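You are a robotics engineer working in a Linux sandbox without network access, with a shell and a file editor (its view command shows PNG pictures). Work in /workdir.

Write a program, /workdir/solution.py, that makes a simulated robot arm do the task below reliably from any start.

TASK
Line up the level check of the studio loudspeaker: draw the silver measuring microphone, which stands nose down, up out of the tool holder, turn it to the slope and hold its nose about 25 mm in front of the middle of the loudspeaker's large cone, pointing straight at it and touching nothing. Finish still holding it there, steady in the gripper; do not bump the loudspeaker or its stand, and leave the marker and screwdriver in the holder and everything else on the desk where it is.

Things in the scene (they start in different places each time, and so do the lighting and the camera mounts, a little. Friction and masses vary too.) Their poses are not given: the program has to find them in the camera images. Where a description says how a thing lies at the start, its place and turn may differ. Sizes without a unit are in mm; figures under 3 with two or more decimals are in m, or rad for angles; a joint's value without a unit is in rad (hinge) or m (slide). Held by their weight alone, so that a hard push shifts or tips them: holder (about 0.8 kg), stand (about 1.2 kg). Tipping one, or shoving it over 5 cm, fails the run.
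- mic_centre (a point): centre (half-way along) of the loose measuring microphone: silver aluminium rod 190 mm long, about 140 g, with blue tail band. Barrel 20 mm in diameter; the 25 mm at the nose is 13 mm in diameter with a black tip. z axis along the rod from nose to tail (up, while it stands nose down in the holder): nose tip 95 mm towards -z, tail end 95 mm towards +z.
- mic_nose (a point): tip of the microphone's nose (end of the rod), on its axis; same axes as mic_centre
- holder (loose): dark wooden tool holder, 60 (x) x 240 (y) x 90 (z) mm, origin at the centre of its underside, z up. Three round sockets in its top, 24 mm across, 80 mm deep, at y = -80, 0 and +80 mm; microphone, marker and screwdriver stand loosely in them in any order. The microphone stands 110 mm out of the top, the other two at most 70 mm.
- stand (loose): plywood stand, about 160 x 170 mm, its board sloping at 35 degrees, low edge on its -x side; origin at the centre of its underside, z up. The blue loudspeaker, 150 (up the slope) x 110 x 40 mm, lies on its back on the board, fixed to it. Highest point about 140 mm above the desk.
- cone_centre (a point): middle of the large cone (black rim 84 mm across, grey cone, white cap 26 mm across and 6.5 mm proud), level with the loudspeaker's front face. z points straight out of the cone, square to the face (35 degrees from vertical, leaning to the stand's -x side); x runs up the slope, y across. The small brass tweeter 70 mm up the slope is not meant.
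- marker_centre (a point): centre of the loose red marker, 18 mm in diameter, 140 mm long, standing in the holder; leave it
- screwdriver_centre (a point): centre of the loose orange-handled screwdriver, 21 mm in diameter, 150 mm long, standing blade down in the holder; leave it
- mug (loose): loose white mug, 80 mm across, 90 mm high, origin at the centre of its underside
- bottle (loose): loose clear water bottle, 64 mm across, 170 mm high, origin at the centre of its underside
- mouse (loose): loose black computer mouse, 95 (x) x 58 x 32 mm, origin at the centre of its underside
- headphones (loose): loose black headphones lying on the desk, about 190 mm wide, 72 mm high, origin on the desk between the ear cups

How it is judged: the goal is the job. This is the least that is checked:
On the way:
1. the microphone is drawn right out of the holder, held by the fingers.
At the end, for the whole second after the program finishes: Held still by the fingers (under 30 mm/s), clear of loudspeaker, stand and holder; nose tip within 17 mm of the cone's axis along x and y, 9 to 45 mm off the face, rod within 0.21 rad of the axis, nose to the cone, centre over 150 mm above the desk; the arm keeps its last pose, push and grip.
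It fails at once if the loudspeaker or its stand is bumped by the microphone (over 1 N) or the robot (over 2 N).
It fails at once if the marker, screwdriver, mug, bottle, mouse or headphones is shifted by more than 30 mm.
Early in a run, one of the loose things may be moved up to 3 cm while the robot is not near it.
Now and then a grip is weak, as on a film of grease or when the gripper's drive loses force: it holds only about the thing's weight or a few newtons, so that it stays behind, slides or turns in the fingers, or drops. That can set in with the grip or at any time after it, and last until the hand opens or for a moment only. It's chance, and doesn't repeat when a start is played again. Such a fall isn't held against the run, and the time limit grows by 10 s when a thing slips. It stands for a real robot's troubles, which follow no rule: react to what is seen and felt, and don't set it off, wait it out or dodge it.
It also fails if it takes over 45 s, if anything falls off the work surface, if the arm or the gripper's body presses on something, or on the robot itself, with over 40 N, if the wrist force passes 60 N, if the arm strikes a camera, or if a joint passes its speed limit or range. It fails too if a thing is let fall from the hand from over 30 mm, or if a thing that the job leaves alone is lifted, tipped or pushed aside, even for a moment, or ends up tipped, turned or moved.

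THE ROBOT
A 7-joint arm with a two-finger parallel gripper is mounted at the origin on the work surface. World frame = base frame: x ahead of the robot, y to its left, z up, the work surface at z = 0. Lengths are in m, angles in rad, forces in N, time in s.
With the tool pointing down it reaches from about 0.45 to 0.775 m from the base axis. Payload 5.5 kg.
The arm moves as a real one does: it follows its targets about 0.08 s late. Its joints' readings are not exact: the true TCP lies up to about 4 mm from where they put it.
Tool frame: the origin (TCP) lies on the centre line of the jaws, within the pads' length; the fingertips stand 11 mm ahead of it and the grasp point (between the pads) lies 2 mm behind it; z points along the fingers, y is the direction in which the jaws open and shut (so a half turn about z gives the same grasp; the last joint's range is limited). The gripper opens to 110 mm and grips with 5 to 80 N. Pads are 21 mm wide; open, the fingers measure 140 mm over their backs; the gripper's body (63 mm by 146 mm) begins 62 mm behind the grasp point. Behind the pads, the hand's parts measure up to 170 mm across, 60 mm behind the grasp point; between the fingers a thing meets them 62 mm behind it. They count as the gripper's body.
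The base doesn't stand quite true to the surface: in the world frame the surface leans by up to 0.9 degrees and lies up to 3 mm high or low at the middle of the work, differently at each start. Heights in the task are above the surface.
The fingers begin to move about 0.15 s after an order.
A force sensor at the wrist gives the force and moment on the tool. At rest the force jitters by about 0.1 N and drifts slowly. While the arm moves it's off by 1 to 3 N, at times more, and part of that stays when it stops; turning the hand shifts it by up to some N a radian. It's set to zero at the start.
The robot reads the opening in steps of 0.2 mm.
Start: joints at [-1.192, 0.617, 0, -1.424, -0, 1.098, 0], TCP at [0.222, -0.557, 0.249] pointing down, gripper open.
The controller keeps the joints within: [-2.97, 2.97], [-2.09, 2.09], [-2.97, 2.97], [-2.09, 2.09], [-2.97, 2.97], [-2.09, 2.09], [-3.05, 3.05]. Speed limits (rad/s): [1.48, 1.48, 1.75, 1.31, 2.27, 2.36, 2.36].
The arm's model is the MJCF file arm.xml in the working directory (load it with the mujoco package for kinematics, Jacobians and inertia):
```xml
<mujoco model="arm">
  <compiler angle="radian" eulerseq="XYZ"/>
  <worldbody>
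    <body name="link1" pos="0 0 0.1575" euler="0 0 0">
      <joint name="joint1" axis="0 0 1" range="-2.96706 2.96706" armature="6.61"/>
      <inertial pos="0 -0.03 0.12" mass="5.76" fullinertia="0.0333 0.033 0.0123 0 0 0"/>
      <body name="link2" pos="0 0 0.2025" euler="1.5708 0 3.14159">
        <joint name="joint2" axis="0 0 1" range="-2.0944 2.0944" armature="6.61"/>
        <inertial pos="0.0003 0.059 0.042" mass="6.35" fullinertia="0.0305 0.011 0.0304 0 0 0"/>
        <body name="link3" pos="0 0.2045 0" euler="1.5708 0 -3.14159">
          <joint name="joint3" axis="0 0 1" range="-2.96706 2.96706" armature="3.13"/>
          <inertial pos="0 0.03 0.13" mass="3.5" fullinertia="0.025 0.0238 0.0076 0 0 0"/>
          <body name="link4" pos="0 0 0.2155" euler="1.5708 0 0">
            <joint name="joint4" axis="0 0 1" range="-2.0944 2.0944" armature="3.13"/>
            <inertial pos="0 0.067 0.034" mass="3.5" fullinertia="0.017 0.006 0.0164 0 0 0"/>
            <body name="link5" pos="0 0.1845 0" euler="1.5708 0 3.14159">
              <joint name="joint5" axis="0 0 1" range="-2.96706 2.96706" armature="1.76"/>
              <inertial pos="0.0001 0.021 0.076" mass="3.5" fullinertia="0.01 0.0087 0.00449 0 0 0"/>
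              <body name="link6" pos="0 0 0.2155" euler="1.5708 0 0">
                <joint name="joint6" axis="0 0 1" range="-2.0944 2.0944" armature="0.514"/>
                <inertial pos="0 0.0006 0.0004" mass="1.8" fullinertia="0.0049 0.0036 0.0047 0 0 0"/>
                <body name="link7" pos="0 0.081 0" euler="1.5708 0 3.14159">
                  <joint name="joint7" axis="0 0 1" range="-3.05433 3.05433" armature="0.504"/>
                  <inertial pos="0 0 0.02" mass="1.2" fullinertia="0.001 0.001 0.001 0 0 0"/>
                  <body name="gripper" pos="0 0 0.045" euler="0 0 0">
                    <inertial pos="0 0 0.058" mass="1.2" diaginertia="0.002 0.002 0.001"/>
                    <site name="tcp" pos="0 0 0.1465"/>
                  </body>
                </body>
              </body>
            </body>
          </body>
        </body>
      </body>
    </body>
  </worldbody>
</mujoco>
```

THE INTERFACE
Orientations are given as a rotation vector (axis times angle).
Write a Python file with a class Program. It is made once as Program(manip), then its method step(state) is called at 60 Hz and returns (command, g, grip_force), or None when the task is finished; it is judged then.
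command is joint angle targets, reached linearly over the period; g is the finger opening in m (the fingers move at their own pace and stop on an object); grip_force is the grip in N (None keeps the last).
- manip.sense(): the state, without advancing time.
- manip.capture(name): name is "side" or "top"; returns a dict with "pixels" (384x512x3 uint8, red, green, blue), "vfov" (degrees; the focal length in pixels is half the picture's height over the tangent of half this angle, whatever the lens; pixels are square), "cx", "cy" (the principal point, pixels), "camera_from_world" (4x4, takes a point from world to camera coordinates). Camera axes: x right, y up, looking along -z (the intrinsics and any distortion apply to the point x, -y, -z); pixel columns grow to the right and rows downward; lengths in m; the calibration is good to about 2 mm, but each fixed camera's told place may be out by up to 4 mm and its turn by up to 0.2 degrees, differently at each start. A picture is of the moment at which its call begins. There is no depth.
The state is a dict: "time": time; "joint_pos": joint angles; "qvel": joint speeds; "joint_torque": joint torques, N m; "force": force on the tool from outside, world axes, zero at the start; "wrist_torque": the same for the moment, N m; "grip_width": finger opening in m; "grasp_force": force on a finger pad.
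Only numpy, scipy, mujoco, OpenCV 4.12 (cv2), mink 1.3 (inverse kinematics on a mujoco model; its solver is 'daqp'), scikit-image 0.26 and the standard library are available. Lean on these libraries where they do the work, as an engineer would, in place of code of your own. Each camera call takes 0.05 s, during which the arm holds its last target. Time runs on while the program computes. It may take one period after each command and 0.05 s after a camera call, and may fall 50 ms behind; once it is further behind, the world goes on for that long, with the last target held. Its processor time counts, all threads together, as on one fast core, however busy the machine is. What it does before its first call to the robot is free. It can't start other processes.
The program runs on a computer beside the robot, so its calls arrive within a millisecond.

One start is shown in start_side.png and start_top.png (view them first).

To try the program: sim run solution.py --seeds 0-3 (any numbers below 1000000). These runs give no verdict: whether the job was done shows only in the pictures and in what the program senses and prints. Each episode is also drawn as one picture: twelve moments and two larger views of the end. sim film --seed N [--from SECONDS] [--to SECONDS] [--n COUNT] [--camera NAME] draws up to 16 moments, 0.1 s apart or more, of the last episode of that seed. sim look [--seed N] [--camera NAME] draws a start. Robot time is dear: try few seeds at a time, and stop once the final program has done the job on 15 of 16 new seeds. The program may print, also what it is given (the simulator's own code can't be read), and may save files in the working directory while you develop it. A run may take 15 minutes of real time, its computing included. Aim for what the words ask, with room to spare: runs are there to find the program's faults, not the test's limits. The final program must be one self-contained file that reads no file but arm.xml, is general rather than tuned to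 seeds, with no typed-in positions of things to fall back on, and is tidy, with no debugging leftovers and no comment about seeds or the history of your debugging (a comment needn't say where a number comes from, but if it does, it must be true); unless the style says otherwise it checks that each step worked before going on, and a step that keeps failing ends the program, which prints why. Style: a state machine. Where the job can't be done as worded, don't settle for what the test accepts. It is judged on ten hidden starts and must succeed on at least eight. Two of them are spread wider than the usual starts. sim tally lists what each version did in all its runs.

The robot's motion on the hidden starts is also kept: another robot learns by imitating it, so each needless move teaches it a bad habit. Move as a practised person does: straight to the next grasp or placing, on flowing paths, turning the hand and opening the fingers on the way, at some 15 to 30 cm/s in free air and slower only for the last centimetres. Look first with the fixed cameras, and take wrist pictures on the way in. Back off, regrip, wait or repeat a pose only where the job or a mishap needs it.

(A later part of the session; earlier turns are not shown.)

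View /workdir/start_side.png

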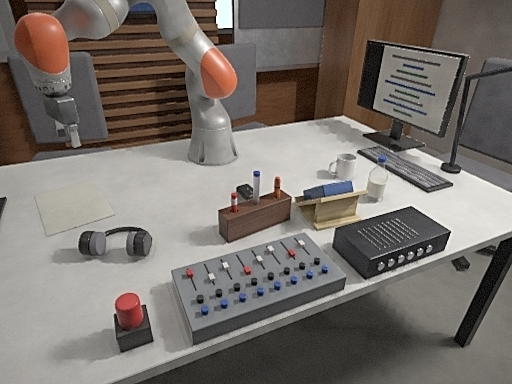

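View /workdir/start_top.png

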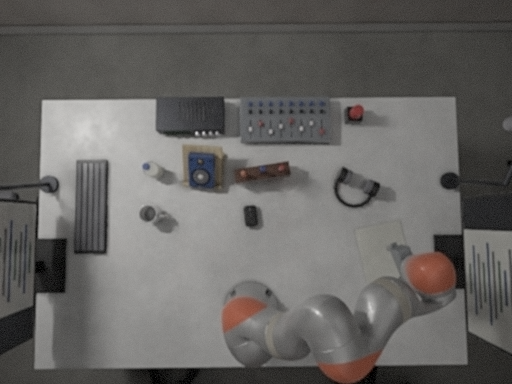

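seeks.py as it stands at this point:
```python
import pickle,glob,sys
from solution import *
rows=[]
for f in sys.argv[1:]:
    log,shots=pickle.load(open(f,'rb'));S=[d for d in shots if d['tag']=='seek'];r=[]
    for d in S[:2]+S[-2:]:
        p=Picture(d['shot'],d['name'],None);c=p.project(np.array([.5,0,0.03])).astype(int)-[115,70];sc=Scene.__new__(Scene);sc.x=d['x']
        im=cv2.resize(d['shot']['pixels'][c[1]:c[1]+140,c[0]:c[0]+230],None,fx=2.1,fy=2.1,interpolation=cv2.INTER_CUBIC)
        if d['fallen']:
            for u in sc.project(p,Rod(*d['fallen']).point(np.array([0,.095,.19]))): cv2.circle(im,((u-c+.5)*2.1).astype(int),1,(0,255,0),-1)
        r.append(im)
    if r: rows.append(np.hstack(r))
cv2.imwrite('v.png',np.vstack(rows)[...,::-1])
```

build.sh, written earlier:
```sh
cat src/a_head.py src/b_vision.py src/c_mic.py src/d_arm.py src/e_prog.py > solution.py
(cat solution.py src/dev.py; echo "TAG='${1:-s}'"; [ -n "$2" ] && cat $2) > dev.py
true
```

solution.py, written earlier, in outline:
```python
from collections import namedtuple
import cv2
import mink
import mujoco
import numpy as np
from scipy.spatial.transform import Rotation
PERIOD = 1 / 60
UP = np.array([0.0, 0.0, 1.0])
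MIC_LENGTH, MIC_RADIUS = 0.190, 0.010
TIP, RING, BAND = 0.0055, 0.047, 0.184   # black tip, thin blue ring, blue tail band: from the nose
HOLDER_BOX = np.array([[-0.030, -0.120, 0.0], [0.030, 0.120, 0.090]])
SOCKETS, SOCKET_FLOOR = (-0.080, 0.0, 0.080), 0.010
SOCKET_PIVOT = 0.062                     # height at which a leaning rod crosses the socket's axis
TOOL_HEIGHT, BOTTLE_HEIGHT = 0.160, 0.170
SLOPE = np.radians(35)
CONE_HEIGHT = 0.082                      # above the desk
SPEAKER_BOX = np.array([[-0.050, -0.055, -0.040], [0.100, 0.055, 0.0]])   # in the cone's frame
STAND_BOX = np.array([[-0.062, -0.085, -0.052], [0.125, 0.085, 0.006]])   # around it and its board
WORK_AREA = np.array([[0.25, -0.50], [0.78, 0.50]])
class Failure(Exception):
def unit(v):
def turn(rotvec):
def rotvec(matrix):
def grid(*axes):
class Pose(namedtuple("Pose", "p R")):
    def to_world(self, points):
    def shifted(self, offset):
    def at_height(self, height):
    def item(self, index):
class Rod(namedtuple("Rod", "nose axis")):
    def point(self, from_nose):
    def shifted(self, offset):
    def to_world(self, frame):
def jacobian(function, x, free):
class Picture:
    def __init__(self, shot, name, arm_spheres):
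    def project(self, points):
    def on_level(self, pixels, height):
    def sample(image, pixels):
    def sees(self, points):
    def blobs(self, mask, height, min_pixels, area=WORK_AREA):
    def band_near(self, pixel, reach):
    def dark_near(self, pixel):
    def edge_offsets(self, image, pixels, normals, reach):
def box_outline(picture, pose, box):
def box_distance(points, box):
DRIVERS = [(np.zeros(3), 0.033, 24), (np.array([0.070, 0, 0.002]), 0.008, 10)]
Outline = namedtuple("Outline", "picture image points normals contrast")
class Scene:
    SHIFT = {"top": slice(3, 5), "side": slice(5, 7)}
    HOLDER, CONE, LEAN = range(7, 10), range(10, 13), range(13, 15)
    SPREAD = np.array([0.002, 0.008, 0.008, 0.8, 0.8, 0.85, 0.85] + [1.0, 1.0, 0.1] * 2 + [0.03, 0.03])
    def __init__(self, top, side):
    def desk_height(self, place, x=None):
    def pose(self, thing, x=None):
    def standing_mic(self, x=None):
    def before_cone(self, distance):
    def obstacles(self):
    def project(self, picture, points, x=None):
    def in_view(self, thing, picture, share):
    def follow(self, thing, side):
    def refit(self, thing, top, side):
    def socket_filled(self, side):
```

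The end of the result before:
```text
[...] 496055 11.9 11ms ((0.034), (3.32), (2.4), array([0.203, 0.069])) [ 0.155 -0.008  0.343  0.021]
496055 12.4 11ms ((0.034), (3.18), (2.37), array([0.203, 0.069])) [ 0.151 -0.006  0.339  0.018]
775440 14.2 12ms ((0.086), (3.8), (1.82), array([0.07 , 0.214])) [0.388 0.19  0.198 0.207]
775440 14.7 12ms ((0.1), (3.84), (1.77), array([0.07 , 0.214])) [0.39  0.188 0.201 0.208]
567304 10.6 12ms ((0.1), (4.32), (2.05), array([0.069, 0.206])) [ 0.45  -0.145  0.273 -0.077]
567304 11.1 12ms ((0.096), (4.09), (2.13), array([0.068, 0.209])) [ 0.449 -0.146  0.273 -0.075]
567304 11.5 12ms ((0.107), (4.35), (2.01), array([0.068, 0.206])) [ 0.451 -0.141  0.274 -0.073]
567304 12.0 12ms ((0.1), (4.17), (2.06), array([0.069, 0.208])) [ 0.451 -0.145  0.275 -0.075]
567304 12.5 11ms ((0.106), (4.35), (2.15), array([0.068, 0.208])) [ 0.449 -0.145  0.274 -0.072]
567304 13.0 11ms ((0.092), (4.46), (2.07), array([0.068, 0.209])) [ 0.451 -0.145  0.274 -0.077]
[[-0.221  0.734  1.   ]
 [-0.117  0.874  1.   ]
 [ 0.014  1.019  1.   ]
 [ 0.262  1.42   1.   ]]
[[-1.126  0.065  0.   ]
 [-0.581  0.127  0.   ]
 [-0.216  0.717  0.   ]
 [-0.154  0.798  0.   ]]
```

```bash
cd /workdir; sed -i '/global CH/d; /global SCORE/d' src/c_mic.py; sh build.sh d src/h_drop.py; sim run dev.py --seeds 20,22,24,25 2>&1 | grep -v drawn
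cat > src/h_stay.py <<'E'
_step=Program.step
def step(s,st):
    if not hasattr(s,'mode'): s.mode=MODE
    name=s.state.__name__
    if not hasattr(s,'t0'):
        if s.mode=='stay' and name=='lift': s.t0,s.dur=st['time'],.55
        if s.mode=='slide' and name=='carry' and s.motion.clock>s.look_at-.8: s.t0,s.dur=st['time'],.075
    on=hasattr(s,'t0') and st['time']<s.t0+s.dur
    if hasattr(s,'t0') and st['time']<s.t0+s.dur+.35: st=dict(st,grasp_force=50.)
    out=_step(s,st)
    return (out[0],.0215,out[2]) if on and out else out
Program.step=step
E
(cat src/h_stay.py; echo "MODE='stay'") > /tmp/h.py; sh build.sh y /tmp/h.py; sim run dev.py --seeds 26 | grep -v drawn
(cat src/h_stay.py; echo "MODE='slide'") > /tmp/h.py; sh build.sh y /tmp/h.py; sim run dev.py --seeds 27,28 | grep -v drawn
```

```text
seed 20: ran (11.78 s, 0.05 s of it while the program computed)
  peaks (forces smoothed over 0.04 s; joint_speed as a share of its limit): {'wrist_N': 4.34, 'joint_speed': 0.47}
  printed:
    2.0 s: the stand has moved
    6.2 s: the grip force has faded
    6.5 s: the microphone has left the fingers
    Stopped at 10.3 s: no grip has room at the microphone and also reaches the cone
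    survey@0.00 approach@0.05 descend@2.03 close@2.87 lift@3.35 carry@4.43 check_grip@6.20 release@6.47 seek@6.77
    data/d_1799224906880245384.pkl cpu max 86 med 0.0 seat [0.916 0.035 0.   ] held [ 0.92 35.66  0.63 -0.07  0.38  0.39] measured True
seed 22: ran (12.33 s)
  peaks (forces smoothed over 0.04 s; joint_speed as a share of its limit): {'wrist_N': 4.32, 'joint_speed': 0.5}
  printed:
    6.6 s: the grip force has faded
    6.8 s: the microphone has left the fingers
    Stopped at 10.9 s: no grip has room at the microphone and also reaches the cone
    survey@0.00 approach@0.05 descend@2.57 close@3.33 lift@3.82 carry@4.90 check_grip@6.57 release@6.83 seek@7.13
    data/d_1799224907649102074.pkl cpu max 81 med 0.0 seat [0.654 0.035 0.   ] held [ 0.65 35.32  0.09 -0.07  0.06  0.19] measured True
seed 24: ran (12.63 s)
  peaks (forces smoothed over 0.04 s; joint_speed as a share of its limit): {'wrist_N': 4.57, 'joint_speed': 0.68}
  printed:
    1.9 s: the stand has moved
    6.3 s: the grip force has faded
    6.6 s: the microphone has left the fingers
    Stopped at 11.2 s: no grip has room at the microphone and also reaches the cone
    survey@0.00 approach@0.05 descend@1.88 close@2.75 lift@3.23 carry@4.35 check_grip@6.32 release@6.58 seek@6.88
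    data/d_1799224908591156538.pkl cpu max 87 med 0.0 seat [0.131 0.035 0.   ] held [ 1.300e-01  3.584e+01  1.700e-01 -2.400e-01 -3.000e-02  5.000e-01] measured True
seed 25: ran (17.65 s)
  peaks (forces smoothed over 0.04 s; joint_speed as a share of its limit): {'wrist_N': 4.73, 'joint_speed': 0.54}
  printed:
    3.9 s: the stand has moved
    8.1 s: the grip force has faded
    8.3 s: the microphone has left the fingers
    Stopped at 16.4 s: the microphone is neither in its socket nor lying free on the desk
    survey@0.00 approach@0.05 descend@3.85 close@4.68 lift@5.17 carry@6.27 check_grip@8.08 release@8.35 seek@8.65
    data/d_1799224913310706644.pkl cpu max 90 med 0.0 seat [0.785 0.035 0.   ] held [ 0.78 36.09  0.44 -0.12  0.23  0.65] measured True
4 run
seed 26: ran (13.92 s)
  peaks (forces smoothed over 0.04 s; joint_speed as a share of its limit): {'wrist_N': 4.84, 'joint_speed': 0.59}
  printed:
    3.9 s: the stand has moved
    6.0 s: the microphone has left the fingers
    12.6 s: holding the nose 1.5 mm and 0.000 rad from the aim
    survey@0.00 approach@0.05 descend@3.90 close@4.77 lift@5.23 release@6.02 seek@6.32 approach@6.40 descend@7.03 close@7.83 lift@8.43 carry@9.53 present@11.43
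    data/y_1799224929986979141.pkl cpu max 83 med 0.0 seat [0.785 0.035 0.   ] held [ 0.79 36.28 -1.12 -0.7  -1.66  0.73] measured True
1 run
seed 27: ran (10.7 s)
  peaks (forces smoothed over 0.04 s; joint_speed as a share of its limit): {'wrist_N': 4.72, 'joint_speed': 0.66}
  printed:
    1.9 s: the stand has moved
    6.7 s: the microphone has shifted in the fingers
    9.3 s: holding the nose 0.5 mm and 0.001 rad from the aim
    survey@0.00 approach@0.05 descend@1.90 close@2.75 lift@3.23 carry@4.33 check_grip@6.67 carry@7.57 present@8.25
    data/y_1799224942865419423.pkl cpu max 87 med 0.0 seat [0.131 0.035 0.   ] held [ 0.05 12.96  1.01  0.06 -0.24 -0.48] measured True
seed 28: ran (11.83 s)
  peaks (forces smoothed over 0.04 s; joint_speed as a share of its limit): {'wrist_N': 4.82, 'joint_speed': 0.58}
  printed:
    3.4 s: the stand has moved
    4.2 s: the stand has moved
    7.8 s: the microphone has shifted in the fingers
    9.3 s: the stand has moved
    10.5 s: holding the nose 0.8 mm and 0.003 rad from the aim
    survey@0.00 approach@0.05 descend@3.42 close@4.18 lift@4.67 carry@5.75 check_grip@7.75 carry@8.60 present@9.33
    data/y_1799224943896588060.pkl cpu max 87 med 0.0 seat [1.047 0.035 0.   ] held [ 1.11 21.27  0.64 -0.57  0.43  0.77] measured True
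2 run
```

```bash
cd /workdir; python seeks.py $(ls data/d_* | tail -4); cp v.png v2.png; python show.py data/y_1799224943896588060.pkl; python - <<'E'
import pickle,glob,numpy as np
np.set_printoptions(precision=4,suppress=True)
for d in pickle.load(open('data/y_1799224943896588060.pkl','rb'))[1]: print(d['tag'],d['name'],round(d['st']['time'],2),d['x'][10:13])
for f in sorted(glob.glob('data/d_*'))[-4:]:
    d=pickle.load(open(f,'rb'))[1][-1];print(d['fallen'])
E
```

View /workdir/v2.png

View /workdir/v.png

```text
lift side 5.75 [ 1.047 36.392  0.024 -0.547 -0.082  0.823] 0.018959999999999998 49.96450689861376
carry side 7.75 [ 1.107 21.608  0.151 -0.531 -0.039  0.703] 0.019434 48.320251566474326
check_grip side 8.6 [ 1.113 21.299  0.682 -0.507  0.359  0.637] 0.019434 48.31570792099228
carry side 9.28 [ 1.116 21.154  0.746 -0.405  0.263  0.371] 0.019434 48.31366442544095
carry top 9.33 [ 1.116 21.154  0.746 -0.405  0.263  0.371] 0.019434 48.31041092129453
present side 10.48 [ 1.113 21.269  0.637 -0.568  0.427  0.769] 0.019434 48.31270499940729
survey top 0.0 [ 0.4101 -0.142   0.218 ]
survey side 0.05 [ 0.4101 -0.142   0.218 ]
approach side 3.42 [ 0.3908 -0.1283  0.218 ]
descend side 4.18 [ 0.3944 -0.1419  0.218 ]
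lift side 5.75 [ 0.3944 -0.1419  0.218 ]
carry side 7.75 [ 0.3944 -0.1419  0.218 ]
check_grip side 8.6 [ 0.3944 -0.1419  0.218 ]
carry side 9.28 [ 0.3919 -0.1283  0.2123]
carry top 9.33 [ 0.3919 -0.1283  0.2123]
present side 10.48 [ 0.3919 -0.1283  0.2123]
(array([0.3898, 0.1903, 0.0072]), array([-0.9972,  0.075 ,  0.    ]))
(array([0.4913, 0.0632, 0.0099]), array([-0.9005,  0.4348,  0.    ]))
(array([0.369 , 0.1923, 0.0094]), array([-0.9165,  0.4001,  0.    ]))
None
```

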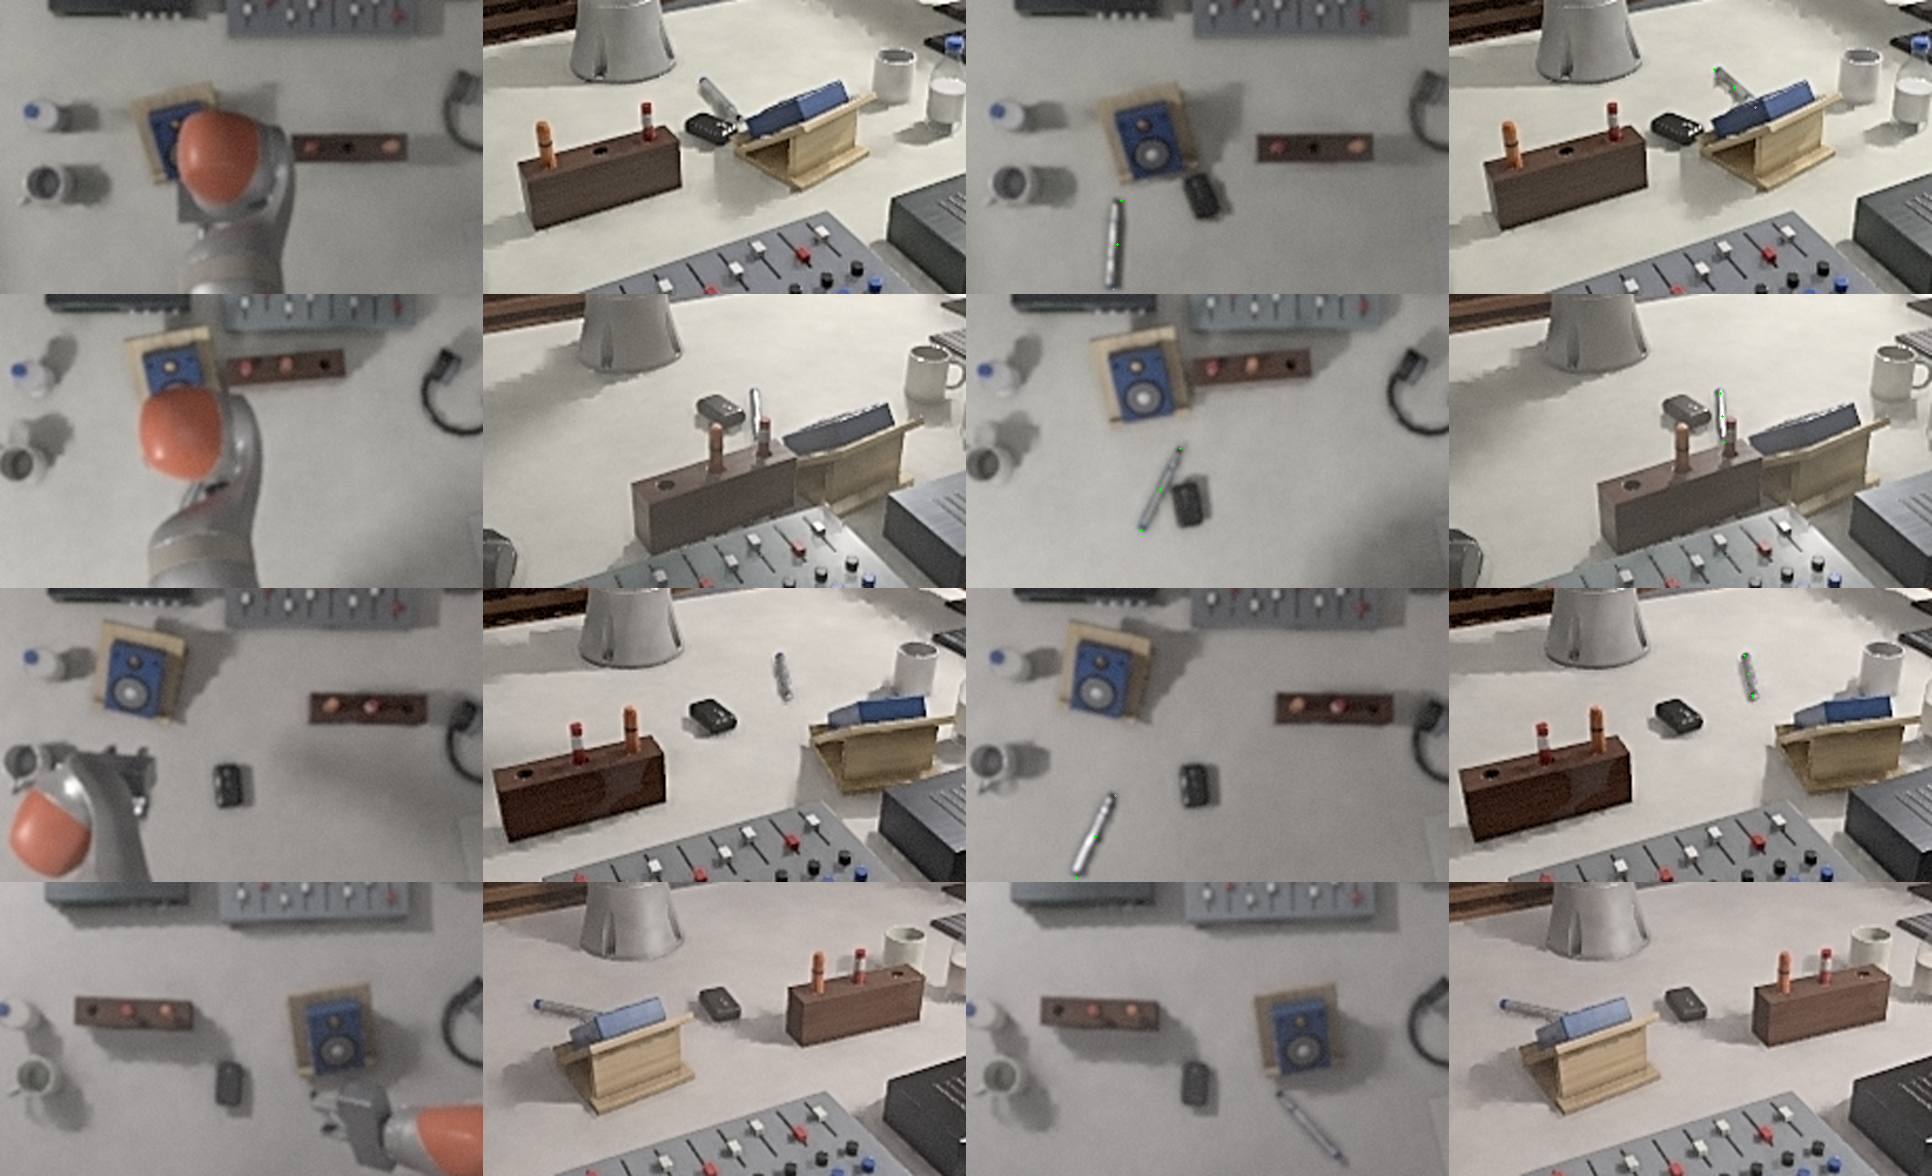

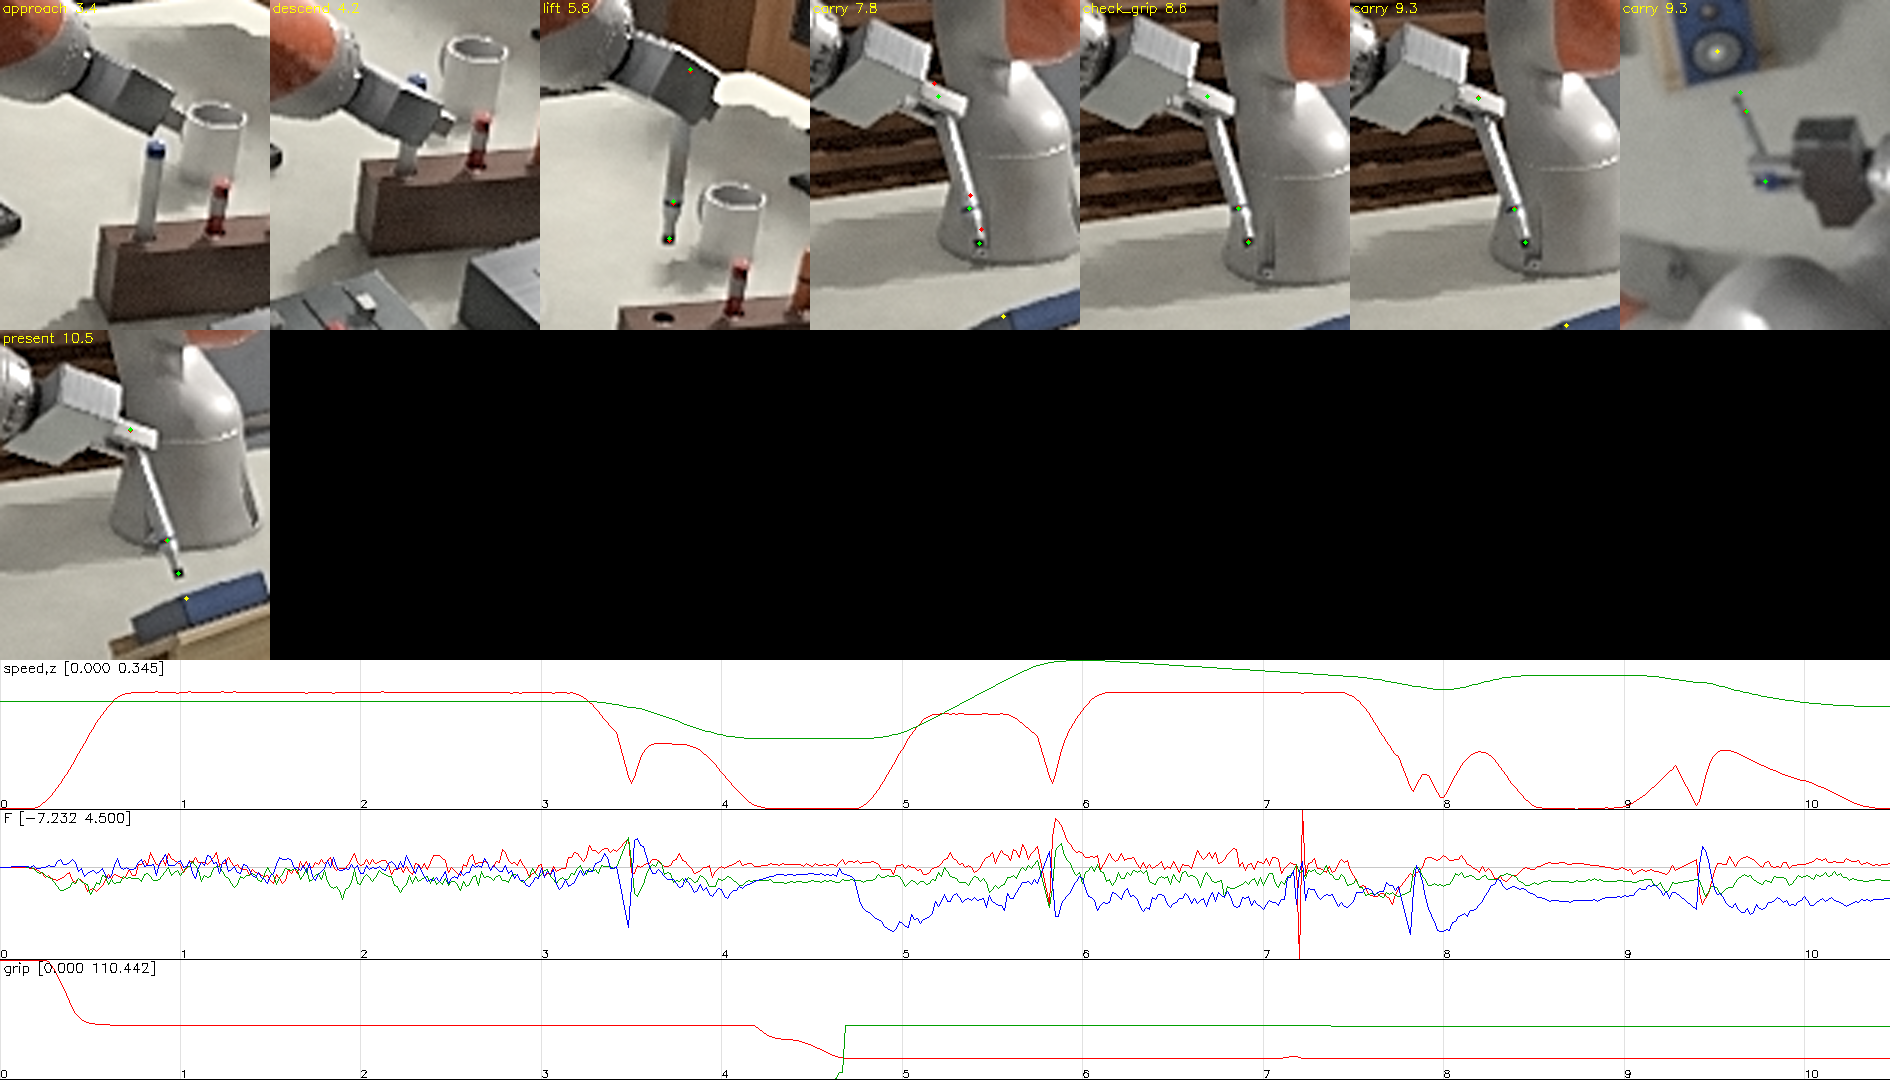

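```bash
cd /workdir; cat > t_fol.py <<'E'
import pickle,glob,sys
from solution import *
np.set_printoptions(precision=1,suppress=True,linewidth=220);arm=Arm();ims=[];errs=[]
for f in sorted(glob.glob('data/[sdy]_*')):
    log,shots=pickle.load(open(f,'rb'));P=lambda d:Picture(d['shot'],d['name'],arm.spheres(d['st']['joint_pos']))
    sc=Scene(P(shots[0]),P(shots[1]));x0=sc.x.copy();true=shots[-1]['x'][10:12];o=[]
    for d in shots[2:]:
        if d['name']!='side' or d['st']['time']>12:continue
        sc.x=x0.copy();p=P(d)
        if not sc.in_view(sc.CONE,p,.85): o.append('hid');continue
        m=sc.follow(sc.CONE,p);e=np.linalg.norm(sc.x[10:12]-true)*1e3;o.append('%.1f%s'%(e,'' if m else '*'))
        if m:errs.append(e)
        if '588060' in f and len(ims)<4 or '588060' in f and not ims:
            c=p.project(sc.pose(sc.CONE).p).astype(int)-[35,30];sl=np.s_[c[1]:c[1]+60,c[0]:c[0]+90]
            if not ims: q=P(shots[1]);ims.append(np.vstack([shots[1]['shot']['pixels'][sl],np.dstack([np.clip(128+q.blue[sl]*400,0,255).astype(np.uint8)]*3)]))
            ims.append(np.vstack([d['shot']['pixels'][sl],np.dstack([np.clip(128+p.blue[sl]*400,0,255).astype(np.uint8)]*3)]))
    print(f[-10:-4],o)
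print(np.percentile(errs,[50,90,100]))
cv2.imwrite('v.png',cv2.resize(np.hstack(ims)[...,::-1],None,fx=5,fy=5,interpolation=cv2.INTER_CUBIC))
E
python t_fol.py
cat > t_desk.py <<'E'
import pickle,glob,sys
from solution import *
np.set_printoptions(precision=2,suppress=True,linewidth=220);arm=Arm()
for f in sorted(glob.glob('data/d_*'))[-4:-1]:
    log,shots=pickle.load(open(f,'rb'));P=lambda d:Picture(d['shot'],d['name'],arm.spheres(d['st']['joint_pos']))
    sc=Scene(P(shots[0]),P(shots[1]));sc.x=shots[-1]['x'];rod=Rod(*shots[-1]['fallen']);ob=np.vstack([sc.obstacles(),sc.clutter]);print(f)
    for seat in LYING_SEATS[16:]:
        g=seated_rod(*seat);pk=holding_poses(g,rod,np.array([0,np.pi]));k=pk.R[:,2,2].argmin()
        print(np.array(seat),posture(pk)[0][k],posture(pk)[1][k].round(2),crowding(pk,ob)[k].round(2),holds(g,sc.before_cone(.025),ob,np.array([1.42,-.44,.64]))[2].min().round(2))
E
python t_desk.py
```

View /workdir/v.png

```text
496055 ['0.0', 'hid', '0.0', '0.0', '0.0', '0.0', '0.0', '0.0']
775440 ['0.2', '0.2', '0.2', '0.2', '0.4', '0.2', '0.2', '0.2', '0.4', '0.2', '0.2', '0.4', '0.4']
387696 ['20.1*', '20.1*', '1.6', '1.9', '1.7', '1.7', '1.7']
567304 ['1.5', '1.5', '1.8', '2.0', '2.0', '2.0', '2.0']
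245384 ['0.2', '0.2', '0.2', '0.2', '0.2', '0.4']
102074 ['0.0*', '0.0*', '20.6', '21.5', '21.5', '21.5']
156538 ['1.8', '1.8', '1.8', '1.8', '1.8', '1.8']
706644 ['3.0', '3.0', '3.0', '3.0', '3.0', '3.0']
101074 ['1.2', '1.2', '1.2', '1.2', '1.2']
411246 ['3.7', '3.8', '3.7', '3.8', '3.8']
627309 ['0.8', '0.6', '1.0', '0.6', '0.6']
463435 []
970471 ['27.7*', '27.7*', '3.4', '3.6', '3.6']
079676 ['0.7', '0.7', '0.6', '0.6', '0.6', '0.6']
512006 ['1.2', '0.8', '1.2', '1.2', '1.2']
369873 ['2.7', '2.9', '2.7', '2.9', '2.9']
682349 ['2.2', '2.3', '2.2', '2.2', '2.3']
017206 ['25.0*', '2.0', '2.2', '2.2', '2.0']
636798 ['2.0', '2.0', '2.0', '2.0', '2.0']
483757 ['1.3', 'hid', '0.8', '1.3', '1.3']
115002 ['0.8', '0.8', '0.8', '0.8', '0.8']
426297 ['29.4*', 'hid', '3.7', '2.4', '1.9']
979141 ['0.6', '1.4', '0.6', '0.6', '0.6', '0.6', '1.9']
419423 ['1.9', '1.5', '1.5', '1.9', '1.9', '1.9', '1.9']
588060 ['1.1', '14.1', '1.1', '1.3', '1.3', '1.1', '1.1']
[ 1.4  3.3 21.5]
data/d_1799224906880245384.pkl
[0.96 0.04 0.01] [ 1.19  0.88  0.   -2.5  -2.15  0.71 -2.79] inf 0.0 0.05
[1.22 0.04 0.01] [ 0.95  0.74  0.   -2.47 -2.27  0.39 -2.98] inf 0.0 0.0
[1.57 0.04 0.01] [ 0.7   0.7   0.   -2.33  0.    0.11  0.77] inf 0.0 0.0
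[1.92 0.04 0.01] [ 0.53  0.78  0.   -2.14  0.38  0.55  0.25] inf 0.0 inf
[0.96 0.07 0.01] [ 1.09  0.87  0.   -2.48 -2.21  0.72 -2.84] inf 0.0 0.01
[1.22 0.07 0.01] [ 0.87  0.74  0.   -2.44 -2.27  0.37 -3.06] inf 0.0 0.0
[1.57 0.07 0.01] [ 0.65  0.71  0.   -2.29  0.    0.15  0.72] inf 0.0 0.0
[1.92 0.07 0.01] [ 0.49  0.79  0.   -2.08  0.34  0.6   0.26] inf 0.0 inf
[0.96 0.09 0.01] [ 1.    0.87  0.   -2.45 -2.26  0.71 -2.9 ] inf 0.0 0.0
[1.22 0.09 0.01] [ 0.8   0.74  0.   -2.4  -2.26  0.35  3.13] inf 0.0 0.0
[1.57 0.09 0.01] [ 0.6   0.72  0.   -2.24  0.    0.19  0.67] inf 0.0 0.0
[1.92 0.09 0.01] [ 0.46  0.81  0.   -2.02  0.3   0.64  0.27] 1.29 0.0 inf
[0.96 0.11 0.01] [ 0.93  0.86  0.   -2.43 -2.29  0.7  -2.95] inf 0.0 0.0
[1.22 0.11 0.01] [ 0.75  0.74  0.   -2.36 -2.24  0.33  3.06] inf 0.0 0.0
[1.57 0.11 0.01] [ 0.56  0.73  0.   -2.19  0.    0.22  0.64] inf 0.0 0.0
[1.92 0.11 0.01] [ 0.44  0.82  0.   -1.97  0.27  0.67  0.27] 0.68 0.0 inf
data/d_1799224907649102074.pkl
[0.96 0.04 0.01] [ 0.74  0.84  0.   -2.35 -2.02  0.63 -3.06] inf inf 0.0
[1.22 0.04 0.01] [ 0.55  0.74  0.   -2.31 -1.88  0.31  2.87] inf inf 0.0
[1.57 0.04 0.01] [ 0.35  0.73  0.   -2.16  0.    0.25  0.8 ] inf inf 0.0
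[1.92 0.04 0.01] [ 0.2   0.82  0.   -1.96  0.34  0.67  0.35] 0.59 inf inf
[0.96 0.07 0.01] [ 0.66  0.84  0.   -2.33 -2.06  0.62 -3.1 ] inf inf 0.0
[1.22 0.07 0.01] [ 0.49  0.74  0.   -2.27 -1.85  0.29  2.78] inf inf 0.0
[1.57 0.07 0.01] [ 0.3   0.74  0.   -2.11  0.    0.29  0.75] inf inf 0.15
[1.92 0.07 0.01] [ 0.17  0.84  0.   -1.9   0.31  0.71  0.35] 0.15 inf inf
[0.96 0.09 0.01] [ 0.59  0.84  0.   -2.3  -2.1   0.61  3.13] inf inf 0.0
[1.22 0.09 0.01] [ 0.43  0.75  0.   -2.23 -1.81  0.28  2.67] inf inf 0.0
[1.57 0.09 0.01] [ 0.26  0.76  0.   -2.06  0.    0.32  0.71] inf inf 0.46
[1.92 0.09 0.01] [ 0.14  0.86  0.   -1.84  0.28  0.76  0.35] 0.0 inf inf
[0.96 0.11 0.01] [ 0.53  0.84  0.   -2.27 -2.12  0.59  3.1 ] inf inf 0.0
[1.22 0.11 0.01] [ 0.39  0.76  0.   -2.2  -1.76  0.26  2.57] inf inf 0.0
[1.57 0.11 0.01] [ 0.23  0.77  0.   -2.02  0.    0.35  0.68] inf inf 1.22
[1.92 0.11 0.01] [ 0.11  0.88  0.   -1.79  0.26  0.79  0.35] 0.0 inf inf
data/d_1799224908591156538.pkl
[0.96 0.04 0.01] [ 1.29  0.84  0.   -2.27 -1.39  0.62  3.08] inf 0.0 0.0
[1.22 0.04 0.01] [ 1.1   0.74  0.   -2.3  -1.35  0.36  2.84] inf 0.0 0.04
[1.57 0.04 0.01] [ 0.83  0.71  0.   -2.26 -0.    0.18  1.24] inf 0.0 0.06
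[1.92 0.04 0.01] [ 0.6   0.77  0.   -2.14  0.64  0.51  0.41] inf 0.0 0.5
[0.96 0.07 0.01] [ 1.22  0.84  0.   -2.27 -1.47  0.61  3.09] inf 0.0 0.0
[1.22 0.07 0.01] [ 1.03  0.74  0.   -2.29 -1.41  0.35  2.82] inf 0.0 0.01
[1.57 0.07 0.01] [ 0.76  0.71  0.   -2.24 -0.    0.19  1.17] inf 0.0 0.04
[1.92 0.07 0.01] [ 0.54  0.78  0.   -2.11  0.58  0.54  0.42] inf 0.0 0.92
[0.96 0.09 0.01] [ 1.14  0.84  0.   -2.27 -1.55  0.61  3.09] inf 0.0 0.0
[1.22 0.09 0.01] [ 0.95  0.74  0.   -2.28 -1.45  0.34  2.79] inf 0.0 0.0
[1.57 0.09 0.01] [ 0.7   0.72  0.   -2.21 -0.    0.22  1.11] inf 0.0 0.03
[1.92 0.09 0.01] [ 0.49  0.79  0.   -2.07  0.52  0.57  0.43] inf 0.0 2.49
[0.96 0.11 0.01] [ 1.08  0.84  0.   -2.27 -1.61  0.61  3.09] inf 0.0 0.0
[1.22 0.11 0.01] [ 0.89  0.74  0.   -2.27 -1.48  0.34  2.76] inf 0.0 0.0
[1.57 0.11 0.01] [ 0.65  0.72  0.   -2.18 -0.    0.24  1.06] inf 0.0 0.05
[1.92 0.11 0.01] [ 0.46  0.8   0.   -2.03  0.48  0.6   0.43] 1.44 0.0 inf
```

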